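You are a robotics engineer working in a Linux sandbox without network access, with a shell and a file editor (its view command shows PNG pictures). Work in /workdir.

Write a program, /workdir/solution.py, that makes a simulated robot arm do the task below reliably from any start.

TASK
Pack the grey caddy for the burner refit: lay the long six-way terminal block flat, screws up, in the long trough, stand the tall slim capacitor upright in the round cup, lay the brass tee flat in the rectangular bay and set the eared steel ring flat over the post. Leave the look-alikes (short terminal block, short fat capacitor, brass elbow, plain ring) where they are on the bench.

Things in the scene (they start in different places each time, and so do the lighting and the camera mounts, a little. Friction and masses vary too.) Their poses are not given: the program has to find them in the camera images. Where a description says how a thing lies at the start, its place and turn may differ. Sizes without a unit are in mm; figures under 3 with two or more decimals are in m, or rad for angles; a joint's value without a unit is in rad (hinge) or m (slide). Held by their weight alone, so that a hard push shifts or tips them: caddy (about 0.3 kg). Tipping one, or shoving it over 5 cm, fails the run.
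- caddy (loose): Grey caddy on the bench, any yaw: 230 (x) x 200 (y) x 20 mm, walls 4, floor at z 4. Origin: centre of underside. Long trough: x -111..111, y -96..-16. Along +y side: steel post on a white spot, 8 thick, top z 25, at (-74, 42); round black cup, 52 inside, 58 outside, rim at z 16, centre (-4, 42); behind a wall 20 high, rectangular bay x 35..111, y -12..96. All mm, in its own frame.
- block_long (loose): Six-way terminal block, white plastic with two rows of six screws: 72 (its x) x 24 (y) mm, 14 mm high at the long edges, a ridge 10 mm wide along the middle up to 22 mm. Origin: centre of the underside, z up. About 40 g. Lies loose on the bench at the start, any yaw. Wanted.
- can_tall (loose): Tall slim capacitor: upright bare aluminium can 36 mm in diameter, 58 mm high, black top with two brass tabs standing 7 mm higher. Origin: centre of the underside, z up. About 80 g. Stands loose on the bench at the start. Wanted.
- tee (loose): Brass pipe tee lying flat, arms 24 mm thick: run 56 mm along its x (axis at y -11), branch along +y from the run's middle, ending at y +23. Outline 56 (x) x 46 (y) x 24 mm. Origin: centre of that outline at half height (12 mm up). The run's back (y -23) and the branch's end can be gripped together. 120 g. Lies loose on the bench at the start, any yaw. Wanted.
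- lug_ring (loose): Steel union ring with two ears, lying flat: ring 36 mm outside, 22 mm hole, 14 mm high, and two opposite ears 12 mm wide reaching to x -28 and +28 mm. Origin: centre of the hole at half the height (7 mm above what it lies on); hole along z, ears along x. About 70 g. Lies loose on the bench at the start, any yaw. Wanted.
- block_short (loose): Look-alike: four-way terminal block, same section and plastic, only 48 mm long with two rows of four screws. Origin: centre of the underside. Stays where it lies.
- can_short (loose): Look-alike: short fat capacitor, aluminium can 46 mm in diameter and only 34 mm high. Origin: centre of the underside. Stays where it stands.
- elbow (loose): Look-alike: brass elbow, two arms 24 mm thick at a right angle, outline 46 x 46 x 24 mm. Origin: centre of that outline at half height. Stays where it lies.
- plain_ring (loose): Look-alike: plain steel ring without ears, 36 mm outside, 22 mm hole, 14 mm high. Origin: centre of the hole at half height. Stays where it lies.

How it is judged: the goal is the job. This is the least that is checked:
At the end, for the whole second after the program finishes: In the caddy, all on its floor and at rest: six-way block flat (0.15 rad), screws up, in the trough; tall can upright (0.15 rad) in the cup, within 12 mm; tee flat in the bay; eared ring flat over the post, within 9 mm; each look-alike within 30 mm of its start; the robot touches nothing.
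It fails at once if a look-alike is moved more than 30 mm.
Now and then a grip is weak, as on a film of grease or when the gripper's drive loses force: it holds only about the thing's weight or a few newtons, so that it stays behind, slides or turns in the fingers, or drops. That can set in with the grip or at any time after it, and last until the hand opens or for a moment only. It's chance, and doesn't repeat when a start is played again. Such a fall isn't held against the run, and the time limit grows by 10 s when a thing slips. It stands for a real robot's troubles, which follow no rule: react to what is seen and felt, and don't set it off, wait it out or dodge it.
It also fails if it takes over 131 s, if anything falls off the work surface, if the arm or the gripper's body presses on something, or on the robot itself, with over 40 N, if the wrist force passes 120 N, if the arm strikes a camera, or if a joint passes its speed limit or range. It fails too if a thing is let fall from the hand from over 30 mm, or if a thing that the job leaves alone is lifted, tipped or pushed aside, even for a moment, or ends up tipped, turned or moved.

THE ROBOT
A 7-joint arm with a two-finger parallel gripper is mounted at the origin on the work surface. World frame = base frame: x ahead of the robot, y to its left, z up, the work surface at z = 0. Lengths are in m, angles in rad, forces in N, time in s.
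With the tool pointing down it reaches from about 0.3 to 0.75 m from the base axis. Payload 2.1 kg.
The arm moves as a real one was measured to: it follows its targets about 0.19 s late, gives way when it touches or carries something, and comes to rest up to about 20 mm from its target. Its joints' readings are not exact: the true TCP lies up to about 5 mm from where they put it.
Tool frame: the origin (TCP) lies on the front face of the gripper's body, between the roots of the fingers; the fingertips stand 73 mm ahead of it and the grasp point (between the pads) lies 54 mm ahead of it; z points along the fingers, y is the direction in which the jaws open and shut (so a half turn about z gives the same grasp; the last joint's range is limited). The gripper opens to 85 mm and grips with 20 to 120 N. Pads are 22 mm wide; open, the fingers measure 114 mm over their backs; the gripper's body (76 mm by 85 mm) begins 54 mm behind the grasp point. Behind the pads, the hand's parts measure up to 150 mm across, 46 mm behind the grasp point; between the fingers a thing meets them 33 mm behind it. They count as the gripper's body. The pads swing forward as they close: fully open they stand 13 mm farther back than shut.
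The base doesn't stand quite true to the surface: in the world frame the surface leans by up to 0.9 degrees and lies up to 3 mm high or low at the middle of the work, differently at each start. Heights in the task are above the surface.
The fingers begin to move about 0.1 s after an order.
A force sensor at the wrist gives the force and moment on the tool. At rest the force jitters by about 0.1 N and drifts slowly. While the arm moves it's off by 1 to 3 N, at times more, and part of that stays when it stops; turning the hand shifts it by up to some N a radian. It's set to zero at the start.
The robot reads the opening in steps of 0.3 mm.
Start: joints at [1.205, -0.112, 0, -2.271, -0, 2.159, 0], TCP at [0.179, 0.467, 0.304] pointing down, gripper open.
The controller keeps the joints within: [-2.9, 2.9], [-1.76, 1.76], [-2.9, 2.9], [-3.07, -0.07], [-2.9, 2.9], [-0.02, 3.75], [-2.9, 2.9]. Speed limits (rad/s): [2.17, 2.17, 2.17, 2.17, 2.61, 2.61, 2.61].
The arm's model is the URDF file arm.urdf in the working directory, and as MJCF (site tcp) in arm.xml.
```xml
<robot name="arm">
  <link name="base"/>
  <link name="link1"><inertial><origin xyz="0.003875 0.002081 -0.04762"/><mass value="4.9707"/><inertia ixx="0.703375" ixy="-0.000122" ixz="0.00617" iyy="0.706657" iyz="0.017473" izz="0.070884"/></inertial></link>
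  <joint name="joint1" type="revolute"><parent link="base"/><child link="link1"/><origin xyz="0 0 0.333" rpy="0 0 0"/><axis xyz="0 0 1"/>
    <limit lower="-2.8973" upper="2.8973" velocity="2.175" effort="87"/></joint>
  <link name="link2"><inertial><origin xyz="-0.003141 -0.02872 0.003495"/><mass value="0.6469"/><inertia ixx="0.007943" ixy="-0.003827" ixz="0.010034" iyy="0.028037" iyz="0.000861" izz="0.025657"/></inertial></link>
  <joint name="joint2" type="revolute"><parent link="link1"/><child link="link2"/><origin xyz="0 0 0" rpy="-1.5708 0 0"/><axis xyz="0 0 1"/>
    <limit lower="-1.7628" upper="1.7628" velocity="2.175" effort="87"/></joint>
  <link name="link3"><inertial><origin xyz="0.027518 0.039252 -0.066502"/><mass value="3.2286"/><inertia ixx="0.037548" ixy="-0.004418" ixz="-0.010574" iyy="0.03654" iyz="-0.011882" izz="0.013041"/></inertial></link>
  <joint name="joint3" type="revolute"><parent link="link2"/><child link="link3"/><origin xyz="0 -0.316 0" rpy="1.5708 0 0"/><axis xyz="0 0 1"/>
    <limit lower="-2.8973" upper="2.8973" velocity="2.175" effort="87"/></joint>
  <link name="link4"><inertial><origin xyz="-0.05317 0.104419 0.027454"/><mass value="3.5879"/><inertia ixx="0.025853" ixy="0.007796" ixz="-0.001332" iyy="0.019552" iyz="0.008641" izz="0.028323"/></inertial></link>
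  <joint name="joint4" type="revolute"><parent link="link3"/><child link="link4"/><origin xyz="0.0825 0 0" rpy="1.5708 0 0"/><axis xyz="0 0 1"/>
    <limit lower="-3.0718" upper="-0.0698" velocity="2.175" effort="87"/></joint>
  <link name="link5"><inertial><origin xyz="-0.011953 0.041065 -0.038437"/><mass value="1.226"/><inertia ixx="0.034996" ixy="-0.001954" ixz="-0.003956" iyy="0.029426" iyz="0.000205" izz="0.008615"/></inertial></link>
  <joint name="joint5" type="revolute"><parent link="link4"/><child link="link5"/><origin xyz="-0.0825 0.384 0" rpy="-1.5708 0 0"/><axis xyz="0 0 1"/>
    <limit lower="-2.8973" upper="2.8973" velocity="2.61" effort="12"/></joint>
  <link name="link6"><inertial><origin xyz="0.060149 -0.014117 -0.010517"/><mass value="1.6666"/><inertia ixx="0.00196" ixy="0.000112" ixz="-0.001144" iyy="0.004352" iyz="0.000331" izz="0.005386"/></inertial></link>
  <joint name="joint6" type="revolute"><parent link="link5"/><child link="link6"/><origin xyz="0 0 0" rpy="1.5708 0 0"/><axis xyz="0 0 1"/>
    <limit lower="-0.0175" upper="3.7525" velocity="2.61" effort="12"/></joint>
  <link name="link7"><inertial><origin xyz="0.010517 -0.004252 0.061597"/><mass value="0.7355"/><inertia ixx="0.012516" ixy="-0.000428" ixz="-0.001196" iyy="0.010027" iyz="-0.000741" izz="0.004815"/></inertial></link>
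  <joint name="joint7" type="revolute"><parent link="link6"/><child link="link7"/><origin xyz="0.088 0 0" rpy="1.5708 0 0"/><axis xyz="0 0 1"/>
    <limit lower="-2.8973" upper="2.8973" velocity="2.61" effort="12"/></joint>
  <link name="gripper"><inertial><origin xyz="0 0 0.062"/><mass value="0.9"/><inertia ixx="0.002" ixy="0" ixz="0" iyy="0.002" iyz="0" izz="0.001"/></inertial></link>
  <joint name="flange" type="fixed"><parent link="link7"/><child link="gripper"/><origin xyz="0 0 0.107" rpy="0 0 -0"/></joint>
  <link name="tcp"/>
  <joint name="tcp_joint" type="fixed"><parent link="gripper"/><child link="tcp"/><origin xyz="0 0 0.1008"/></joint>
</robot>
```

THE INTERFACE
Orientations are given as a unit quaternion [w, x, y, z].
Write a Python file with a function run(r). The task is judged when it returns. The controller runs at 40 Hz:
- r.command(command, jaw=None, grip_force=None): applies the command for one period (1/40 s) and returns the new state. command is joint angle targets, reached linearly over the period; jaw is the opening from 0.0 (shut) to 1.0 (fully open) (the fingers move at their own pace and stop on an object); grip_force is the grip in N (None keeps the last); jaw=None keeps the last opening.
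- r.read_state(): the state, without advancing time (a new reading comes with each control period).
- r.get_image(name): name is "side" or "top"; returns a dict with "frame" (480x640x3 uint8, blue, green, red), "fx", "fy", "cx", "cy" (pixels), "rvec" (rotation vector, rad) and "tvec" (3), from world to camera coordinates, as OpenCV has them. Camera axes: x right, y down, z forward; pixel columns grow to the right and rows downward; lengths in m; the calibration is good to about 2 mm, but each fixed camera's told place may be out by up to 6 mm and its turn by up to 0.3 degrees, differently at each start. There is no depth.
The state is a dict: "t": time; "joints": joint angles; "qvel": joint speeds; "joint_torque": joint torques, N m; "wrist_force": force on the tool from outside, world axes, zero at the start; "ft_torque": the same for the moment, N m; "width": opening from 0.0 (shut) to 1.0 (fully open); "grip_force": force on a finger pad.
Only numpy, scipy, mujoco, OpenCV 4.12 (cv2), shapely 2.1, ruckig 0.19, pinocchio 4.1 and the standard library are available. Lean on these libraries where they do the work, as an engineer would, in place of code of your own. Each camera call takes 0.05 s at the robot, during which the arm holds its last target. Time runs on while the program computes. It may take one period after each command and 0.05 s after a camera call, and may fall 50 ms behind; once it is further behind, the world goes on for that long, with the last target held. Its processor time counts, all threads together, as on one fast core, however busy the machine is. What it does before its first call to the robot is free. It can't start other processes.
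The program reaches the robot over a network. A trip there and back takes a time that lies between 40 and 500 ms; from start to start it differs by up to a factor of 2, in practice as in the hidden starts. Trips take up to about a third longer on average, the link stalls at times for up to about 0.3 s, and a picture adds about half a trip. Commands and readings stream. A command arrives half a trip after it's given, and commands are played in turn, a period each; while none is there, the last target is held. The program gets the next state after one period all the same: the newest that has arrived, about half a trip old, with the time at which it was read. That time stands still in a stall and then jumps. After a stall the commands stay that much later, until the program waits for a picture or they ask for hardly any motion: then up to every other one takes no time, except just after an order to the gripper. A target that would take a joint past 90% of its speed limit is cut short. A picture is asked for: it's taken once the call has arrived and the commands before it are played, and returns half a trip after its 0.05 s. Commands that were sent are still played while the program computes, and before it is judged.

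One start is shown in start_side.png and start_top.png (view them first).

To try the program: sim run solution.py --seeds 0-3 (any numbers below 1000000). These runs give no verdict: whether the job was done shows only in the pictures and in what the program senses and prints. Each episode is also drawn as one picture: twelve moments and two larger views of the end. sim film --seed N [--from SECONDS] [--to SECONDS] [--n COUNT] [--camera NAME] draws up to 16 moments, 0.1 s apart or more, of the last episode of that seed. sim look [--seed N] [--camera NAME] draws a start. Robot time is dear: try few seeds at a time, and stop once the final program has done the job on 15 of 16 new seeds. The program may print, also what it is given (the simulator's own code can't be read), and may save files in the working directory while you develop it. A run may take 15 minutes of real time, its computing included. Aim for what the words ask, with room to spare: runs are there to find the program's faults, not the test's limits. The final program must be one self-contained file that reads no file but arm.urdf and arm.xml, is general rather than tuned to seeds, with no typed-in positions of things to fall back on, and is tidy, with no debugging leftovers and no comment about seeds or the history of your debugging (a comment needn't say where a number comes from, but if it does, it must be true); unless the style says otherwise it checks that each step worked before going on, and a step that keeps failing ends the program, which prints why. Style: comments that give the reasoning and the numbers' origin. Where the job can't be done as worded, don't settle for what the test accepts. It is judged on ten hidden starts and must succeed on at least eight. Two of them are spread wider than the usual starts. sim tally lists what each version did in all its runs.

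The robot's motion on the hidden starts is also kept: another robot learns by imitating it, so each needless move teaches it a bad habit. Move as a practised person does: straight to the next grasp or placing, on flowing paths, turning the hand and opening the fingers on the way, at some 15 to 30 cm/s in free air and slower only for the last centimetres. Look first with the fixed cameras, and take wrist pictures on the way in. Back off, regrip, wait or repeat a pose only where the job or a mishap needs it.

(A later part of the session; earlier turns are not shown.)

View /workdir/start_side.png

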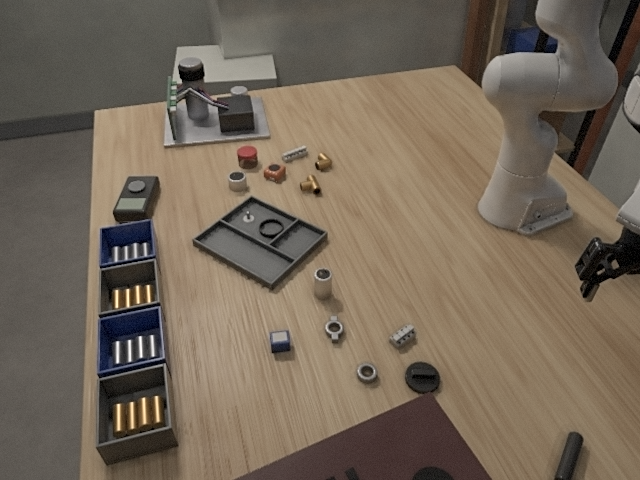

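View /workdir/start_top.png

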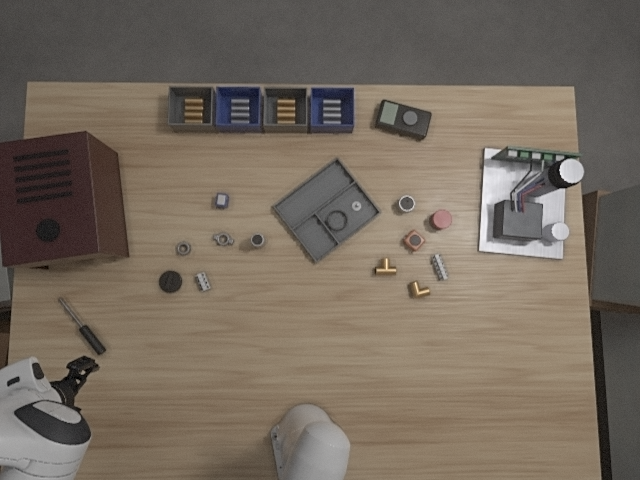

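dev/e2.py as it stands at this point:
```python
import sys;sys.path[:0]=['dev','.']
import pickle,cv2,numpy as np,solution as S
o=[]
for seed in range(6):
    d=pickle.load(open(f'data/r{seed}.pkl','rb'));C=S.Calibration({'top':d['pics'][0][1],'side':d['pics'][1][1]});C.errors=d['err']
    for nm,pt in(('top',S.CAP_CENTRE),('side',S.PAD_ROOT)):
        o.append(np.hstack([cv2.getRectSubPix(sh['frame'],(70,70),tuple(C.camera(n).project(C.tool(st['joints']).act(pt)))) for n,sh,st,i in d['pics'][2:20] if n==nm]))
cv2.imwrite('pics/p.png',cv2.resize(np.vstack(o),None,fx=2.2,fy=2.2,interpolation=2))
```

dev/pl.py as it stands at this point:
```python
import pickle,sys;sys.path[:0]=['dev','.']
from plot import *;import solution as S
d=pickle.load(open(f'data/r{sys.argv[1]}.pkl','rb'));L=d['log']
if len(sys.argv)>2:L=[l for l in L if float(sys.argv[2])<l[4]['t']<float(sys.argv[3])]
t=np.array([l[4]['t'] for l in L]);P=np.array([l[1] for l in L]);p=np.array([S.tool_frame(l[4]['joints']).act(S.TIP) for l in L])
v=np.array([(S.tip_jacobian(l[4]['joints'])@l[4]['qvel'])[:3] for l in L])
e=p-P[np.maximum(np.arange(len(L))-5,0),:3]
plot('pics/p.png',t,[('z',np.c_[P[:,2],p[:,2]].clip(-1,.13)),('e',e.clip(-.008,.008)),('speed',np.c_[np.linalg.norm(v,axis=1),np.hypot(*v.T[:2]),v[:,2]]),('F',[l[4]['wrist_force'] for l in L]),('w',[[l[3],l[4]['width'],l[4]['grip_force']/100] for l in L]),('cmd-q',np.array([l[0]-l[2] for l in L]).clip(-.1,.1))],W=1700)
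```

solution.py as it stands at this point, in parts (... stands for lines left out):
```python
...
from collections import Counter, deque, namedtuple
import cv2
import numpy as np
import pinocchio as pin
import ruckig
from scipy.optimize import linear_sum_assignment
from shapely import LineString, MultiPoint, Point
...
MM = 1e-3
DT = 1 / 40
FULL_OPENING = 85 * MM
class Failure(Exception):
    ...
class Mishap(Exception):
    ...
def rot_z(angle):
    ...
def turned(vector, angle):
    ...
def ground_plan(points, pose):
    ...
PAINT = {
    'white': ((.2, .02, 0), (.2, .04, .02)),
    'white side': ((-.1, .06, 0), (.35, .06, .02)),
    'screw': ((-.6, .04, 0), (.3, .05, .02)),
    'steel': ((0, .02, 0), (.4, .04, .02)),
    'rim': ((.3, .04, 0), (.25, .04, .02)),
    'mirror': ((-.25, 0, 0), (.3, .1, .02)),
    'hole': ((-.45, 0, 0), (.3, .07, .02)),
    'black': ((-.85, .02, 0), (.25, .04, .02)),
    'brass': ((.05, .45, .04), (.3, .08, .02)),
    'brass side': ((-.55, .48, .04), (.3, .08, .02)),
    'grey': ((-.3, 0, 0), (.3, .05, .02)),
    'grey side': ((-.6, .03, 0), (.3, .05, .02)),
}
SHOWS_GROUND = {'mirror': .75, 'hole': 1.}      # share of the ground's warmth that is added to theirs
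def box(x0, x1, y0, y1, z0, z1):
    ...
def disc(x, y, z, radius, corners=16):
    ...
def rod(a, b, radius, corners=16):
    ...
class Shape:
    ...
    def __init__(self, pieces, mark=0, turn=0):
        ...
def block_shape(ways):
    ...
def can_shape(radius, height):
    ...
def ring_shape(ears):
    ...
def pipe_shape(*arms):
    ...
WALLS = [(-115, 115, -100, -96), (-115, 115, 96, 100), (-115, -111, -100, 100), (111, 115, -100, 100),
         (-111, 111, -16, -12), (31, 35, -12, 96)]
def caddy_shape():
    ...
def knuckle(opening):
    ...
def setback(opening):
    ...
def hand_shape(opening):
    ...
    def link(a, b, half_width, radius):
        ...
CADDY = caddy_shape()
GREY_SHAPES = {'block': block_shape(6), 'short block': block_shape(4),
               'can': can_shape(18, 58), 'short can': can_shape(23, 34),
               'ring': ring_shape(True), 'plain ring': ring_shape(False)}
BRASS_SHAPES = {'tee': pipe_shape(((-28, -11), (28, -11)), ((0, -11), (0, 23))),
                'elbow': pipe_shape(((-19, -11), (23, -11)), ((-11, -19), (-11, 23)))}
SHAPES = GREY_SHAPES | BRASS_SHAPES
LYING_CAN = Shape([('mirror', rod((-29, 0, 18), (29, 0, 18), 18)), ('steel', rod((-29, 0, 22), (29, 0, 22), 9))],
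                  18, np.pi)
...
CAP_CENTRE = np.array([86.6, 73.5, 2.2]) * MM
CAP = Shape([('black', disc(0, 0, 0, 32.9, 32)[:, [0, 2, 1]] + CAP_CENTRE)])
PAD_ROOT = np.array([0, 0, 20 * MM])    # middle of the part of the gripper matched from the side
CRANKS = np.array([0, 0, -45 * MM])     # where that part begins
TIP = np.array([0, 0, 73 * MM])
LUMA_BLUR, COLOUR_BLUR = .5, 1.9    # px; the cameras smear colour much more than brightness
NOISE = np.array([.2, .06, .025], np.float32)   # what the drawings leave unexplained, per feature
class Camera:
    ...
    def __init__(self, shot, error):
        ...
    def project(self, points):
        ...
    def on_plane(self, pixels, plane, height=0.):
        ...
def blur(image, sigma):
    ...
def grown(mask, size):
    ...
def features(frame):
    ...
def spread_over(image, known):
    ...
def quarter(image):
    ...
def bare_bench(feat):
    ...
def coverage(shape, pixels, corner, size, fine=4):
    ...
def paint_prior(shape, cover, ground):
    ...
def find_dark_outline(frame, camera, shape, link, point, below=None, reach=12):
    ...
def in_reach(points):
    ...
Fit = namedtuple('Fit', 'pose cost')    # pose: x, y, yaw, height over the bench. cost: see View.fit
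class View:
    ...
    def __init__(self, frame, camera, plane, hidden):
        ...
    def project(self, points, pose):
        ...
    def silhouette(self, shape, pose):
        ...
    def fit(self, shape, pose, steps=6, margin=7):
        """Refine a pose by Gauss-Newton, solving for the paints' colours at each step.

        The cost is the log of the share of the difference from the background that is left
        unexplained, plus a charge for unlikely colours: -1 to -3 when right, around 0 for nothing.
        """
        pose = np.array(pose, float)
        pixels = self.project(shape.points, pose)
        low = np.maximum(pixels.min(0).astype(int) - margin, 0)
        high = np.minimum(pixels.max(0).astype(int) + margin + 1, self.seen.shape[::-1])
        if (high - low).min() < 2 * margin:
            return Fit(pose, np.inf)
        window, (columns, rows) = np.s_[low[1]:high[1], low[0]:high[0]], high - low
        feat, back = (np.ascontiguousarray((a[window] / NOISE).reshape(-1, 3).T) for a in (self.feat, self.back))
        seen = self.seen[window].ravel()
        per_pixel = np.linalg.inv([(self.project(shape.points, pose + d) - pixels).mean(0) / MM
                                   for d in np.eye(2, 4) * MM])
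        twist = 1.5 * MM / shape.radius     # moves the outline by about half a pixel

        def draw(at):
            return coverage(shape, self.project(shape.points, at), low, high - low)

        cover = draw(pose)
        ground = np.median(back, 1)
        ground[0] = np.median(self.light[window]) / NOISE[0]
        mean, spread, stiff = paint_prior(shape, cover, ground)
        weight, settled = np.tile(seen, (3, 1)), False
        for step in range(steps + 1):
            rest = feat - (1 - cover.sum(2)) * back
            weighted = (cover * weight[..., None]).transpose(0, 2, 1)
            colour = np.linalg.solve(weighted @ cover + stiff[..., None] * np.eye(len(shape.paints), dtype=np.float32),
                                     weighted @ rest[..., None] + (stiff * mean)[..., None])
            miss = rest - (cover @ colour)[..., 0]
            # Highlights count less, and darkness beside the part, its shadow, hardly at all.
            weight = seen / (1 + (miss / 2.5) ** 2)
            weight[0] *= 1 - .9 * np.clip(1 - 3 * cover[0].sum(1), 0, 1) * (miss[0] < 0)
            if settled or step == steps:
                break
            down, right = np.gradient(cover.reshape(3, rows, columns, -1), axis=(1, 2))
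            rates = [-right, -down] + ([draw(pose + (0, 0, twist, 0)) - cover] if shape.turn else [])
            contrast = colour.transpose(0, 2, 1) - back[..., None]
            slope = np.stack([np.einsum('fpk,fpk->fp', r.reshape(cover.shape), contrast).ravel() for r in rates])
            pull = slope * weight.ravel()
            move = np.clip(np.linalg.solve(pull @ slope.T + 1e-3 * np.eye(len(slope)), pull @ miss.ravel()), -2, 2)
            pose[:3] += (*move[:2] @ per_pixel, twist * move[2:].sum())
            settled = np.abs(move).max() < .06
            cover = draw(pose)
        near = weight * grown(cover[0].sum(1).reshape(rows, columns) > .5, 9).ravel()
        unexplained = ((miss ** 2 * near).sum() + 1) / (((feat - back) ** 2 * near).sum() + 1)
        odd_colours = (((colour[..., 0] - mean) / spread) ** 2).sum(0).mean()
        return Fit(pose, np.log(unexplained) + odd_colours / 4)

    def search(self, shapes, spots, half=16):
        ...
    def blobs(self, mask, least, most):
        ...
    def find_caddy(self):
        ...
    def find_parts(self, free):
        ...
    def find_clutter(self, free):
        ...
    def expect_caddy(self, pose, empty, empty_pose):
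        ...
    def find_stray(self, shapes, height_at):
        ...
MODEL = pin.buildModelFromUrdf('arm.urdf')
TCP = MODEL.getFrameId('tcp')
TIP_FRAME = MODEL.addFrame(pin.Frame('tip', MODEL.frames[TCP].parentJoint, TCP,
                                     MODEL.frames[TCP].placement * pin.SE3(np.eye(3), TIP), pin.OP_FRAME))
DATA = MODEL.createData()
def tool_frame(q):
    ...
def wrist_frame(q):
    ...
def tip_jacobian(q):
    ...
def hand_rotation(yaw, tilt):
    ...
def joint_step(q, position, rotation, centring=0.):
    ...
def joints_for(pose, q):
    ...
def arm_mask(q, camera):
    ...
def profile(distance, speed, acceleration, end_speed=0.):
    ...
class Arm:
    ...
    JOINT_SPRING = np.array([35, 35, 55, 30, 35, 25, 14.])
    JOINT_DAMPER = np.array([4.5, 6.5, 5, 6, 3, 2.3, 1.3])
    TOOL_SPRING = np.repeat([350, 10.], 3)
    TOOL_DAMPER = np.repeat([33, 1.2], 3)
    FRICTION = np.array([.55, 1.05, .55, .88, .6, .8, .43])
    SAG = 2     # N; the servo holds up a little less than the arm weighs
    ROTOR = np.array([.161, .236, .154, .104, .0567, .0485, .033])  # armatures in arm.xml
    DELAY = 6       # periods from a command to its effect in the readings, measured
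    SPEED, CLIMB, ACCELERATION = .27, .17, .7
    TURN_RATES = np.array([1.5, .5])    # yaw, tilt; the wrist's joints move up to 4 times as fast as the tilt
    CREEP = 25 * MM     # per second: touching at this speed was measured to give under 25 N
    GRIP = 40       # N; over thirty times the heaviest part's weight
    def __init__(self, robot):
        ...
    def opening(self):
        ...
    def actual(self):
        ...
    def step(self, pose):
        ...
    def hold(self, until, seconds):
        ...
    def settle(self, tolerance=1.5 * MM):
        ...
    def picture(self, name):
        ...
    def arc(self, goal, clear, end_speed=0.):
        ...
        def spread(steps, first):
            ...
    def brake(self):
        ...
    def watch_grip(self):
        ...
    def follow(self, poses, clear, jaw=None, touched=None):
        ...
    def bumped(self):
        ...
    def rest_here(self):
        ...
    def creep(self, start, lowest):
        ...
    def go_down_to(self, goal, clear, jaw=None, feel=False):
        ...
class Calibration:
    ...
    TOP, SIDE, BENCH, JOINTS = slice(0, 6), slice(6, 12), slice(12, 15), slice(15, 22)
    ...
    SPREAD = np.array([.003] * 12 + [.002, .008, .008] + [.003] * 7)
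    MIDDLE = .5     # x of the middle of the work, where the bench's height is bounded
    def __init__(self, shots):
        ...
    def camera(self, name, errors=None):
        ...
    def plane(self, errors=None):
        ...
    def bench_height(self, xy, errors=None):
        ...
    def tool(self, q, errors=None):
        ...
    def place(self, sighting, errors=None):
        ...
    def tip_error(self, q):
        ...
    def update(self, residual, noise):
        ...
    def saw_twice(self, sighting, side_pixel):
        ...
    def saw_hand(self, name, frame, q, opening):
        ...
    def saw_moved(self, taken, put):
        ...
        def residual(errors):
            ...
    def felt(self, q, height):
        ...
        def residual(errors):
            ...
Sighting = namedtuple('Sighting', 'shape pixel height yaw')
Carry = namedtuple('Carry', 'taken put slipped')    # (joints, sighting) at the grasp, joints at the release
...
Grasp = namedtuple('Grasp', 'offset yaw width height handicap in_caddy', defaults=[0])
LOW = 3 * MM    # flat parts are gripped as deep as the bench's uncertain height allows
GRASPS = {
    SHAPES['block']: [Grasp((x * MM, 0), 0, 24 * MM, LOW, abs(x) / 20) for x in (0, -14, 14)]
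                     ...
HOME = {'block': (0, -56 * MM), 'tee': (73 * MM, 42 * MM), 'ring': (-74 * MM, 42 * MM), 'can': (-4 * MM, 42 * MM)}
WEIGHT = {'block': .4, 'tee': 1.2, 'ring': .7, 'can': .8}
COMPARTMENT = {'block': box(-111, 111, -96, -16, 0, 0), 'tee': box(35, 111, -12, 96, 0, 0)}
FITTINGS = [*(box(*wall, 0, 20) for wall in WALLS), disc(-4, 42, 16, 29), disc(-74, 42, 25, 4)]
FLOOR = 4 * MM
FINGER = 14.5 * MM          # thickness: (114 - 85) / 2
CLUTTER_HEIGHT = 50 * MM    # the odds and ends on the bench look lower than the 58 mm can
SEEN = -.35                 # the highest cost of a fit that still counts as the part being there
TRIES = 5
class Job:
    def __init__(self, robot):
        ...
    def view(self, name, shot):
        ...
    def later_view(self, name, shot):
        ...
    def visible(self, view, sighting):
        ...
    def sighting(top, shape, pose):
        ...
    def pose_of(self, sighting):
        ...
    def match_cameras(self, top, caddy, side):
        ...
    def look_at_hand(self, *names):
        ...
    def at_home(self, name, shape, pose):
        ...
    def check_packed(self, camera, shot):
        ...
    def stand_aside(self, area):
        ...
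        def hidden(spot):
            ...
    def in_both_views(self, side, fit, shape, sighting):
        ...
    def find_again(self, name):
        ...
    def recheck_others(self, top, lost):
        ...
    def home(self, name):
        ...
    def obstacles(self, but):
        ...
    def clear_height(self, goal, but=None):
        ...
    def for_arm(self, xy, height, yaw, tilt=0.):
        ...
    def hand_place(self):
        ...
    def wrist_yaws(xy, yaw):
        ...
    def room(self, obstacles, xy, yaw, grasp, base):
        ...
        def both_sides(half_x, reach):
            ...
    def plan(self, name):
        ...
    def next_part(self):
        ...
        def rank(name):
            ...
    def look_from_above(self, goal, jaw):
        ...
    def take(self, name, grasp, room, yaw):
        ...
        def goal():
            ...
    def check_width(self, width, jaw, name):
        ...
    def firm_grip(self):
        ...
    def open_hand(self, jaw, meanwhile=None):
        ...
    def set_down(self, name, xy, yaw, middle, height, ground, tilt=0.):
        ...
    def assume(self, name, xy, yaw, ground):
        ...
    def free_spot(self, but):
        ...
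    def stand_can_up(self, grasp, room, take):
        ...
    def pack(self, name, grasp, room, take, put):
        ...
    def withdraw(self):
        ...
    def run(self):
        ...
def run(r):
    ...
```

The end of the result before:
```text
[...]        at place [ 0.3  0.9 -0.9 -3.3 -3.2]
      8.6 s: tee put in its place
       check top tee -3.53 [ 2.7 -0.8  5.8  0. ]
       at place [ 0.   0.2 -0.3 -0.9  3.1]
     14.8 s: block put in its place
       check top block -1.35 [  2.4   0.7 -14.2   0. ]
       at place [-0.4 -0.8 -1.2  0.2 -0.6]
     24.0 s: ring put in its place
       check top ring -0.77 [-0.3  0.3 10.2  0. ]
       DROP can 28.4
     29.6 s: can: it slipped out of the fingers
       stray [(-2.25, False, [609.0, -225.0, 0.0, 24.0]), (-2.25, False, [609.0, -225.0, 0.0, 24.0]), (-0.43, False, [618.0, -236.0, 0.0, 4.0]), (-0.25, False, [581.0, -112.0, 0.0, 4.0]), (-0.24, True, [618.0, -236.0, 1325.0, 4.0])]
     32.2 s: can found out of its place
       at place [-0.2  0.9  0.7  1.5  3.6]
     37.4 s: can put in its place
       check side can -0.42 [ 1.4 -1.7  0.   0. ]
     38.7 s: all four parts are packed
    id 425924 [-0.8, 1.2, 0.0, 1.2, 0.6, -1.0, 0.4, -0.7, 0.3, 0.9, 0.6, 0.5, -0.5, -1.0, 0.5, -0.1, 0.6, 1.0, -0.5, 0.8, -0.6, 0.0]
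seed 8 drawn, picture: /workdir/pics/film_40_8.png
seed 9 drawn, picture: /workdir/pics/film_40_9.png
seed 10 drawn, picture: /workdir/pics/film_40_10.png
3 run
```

```bash
cd /workdir; cat > dev/e5.py <<'E'
import sys;sys.path[:0]=['dev','.']
import pickle,cv2,numpy as np,types
src=open('solution.py').read().replace("        return Fit(pose, np.log(unexplained)","        self.dbg=(window,miss,near,colour[...,0]*NOISE[:,None]-np.array([ground[0]*NOISE[0],0,0])[:,None],np.log(unexplained),odd_colours/4)\n        return Fit(pose, np.log(unexplained)")
S=types.ModuleType('S');exec(src,S.__dict__)
np.set_printoptions(precision=2,suppress=True,linewidth=190)
class F:
    def __init__(s,d):s.p=list(d['pics']);s.st=s.p[0][2]
    def read_state(s):return s.st
    def get_image(s,n):p=s.p.pop(0);s.st=p[2];return p[1]
def job(seed):
    d=pickle.load(open(f'data/r{seed}.pkl','rb'));j=S.Job(F(d));j.calibration.errors=d['err'];return d,j
def view(j,p): j.arm.state=p[2];return j.later_view(p[0],p[1])
if __name__=='__main__':
  o=[]
  for seed,ts in((9,(35.5,38.9)),(10,(37.5,40)),(12,(27,30)),(8,(52.5,56)),(0,(29,33)),(2,(28,33)),(4,(27,33))):
    d,j=job(seed)
    for p in d['pics']:
        if ts[0]<p[2]['t']<ts[1]:
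            v=view(j,p);f=v.fit(S.SHAPES['can'],(*j.home('can'),0,.004));w,miss,near,col,u,odd=v.dbg
            print(seed,p[0],round(u,2),round(odd,2),col[:2].tolist().__repr__()[:0],col[0],col[1]);sh=v.feat[w].shape[:2]
            g=lambda a:cv2.cvtColor(np.clip(128+a*150,0,255).astype(np.uint8),8)
            o.append(cv2.resize(np.hstack([p[1]['frame'][w],g((v.feat-v.back)[w][...,0]),g(miss[0].reshape(sh)*.2)]),(480,200),interpolation=0))
  o+=[o[0]*0]*(-len(o)%3);cv2.imwrite('pics/p.png',np.vstack([np.hstack(o[i:i+3]) for i in range(0,len(o),3)]))
E
python dev/e5.py
```

View /workdir/pics/p.png

```text
9 side -1.23 1.06  [-0.5   0.23 -0.02] [0.13 0.05 0.04]
9 top -1.02 0.93  [-0.71  0.17 -0.12] [0.01 0.04 0.02]
9 side -1.26 1.07  [-0.51  0.23 -0.02] [0.13 0.05 0.04]
10 side -0.82 0.4  [-0.4   0.18 -0.72] [0.1  0.08 0.09]
12 side -2.16 0.39  [-0.52  0.6  -0.58] [0.02 0.06 0.04]
8 side -1.37 0.35  [-0.53  0.62 -0.59] [0.07 0.04 0.04]
8 top -1.56 0.09  [-0.25  0.16 -1.02] [-0.03  0.03  0.01]
8 side -1.28 0.24  [-0.55  0.46 -0.73] [0.09 0.04 0.06]
0 top -1.71 0.07  [-0.45  0.41 -0.77] [-0.02  0.03  0.02]
0 side -1.45 0.26  [-0.49  0.28 -0.9 ] [0.02 0.07 0.07]
2 top -1.53 0.34  [-0.83  0.26 -0.81] [-0.05  0.02  0.01]
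2 side -1.13 0.45  [-0.56  0.08 -0.94] [0.04 0.08 0.08]
4 top -1.49 0.21  [-0.65  0.36 -0.77] [-0.03  0.03  0.02]
4 side -1.27 0.41  [-0.61  0.17 -0.85] [0.07 0.06 0.07]
```

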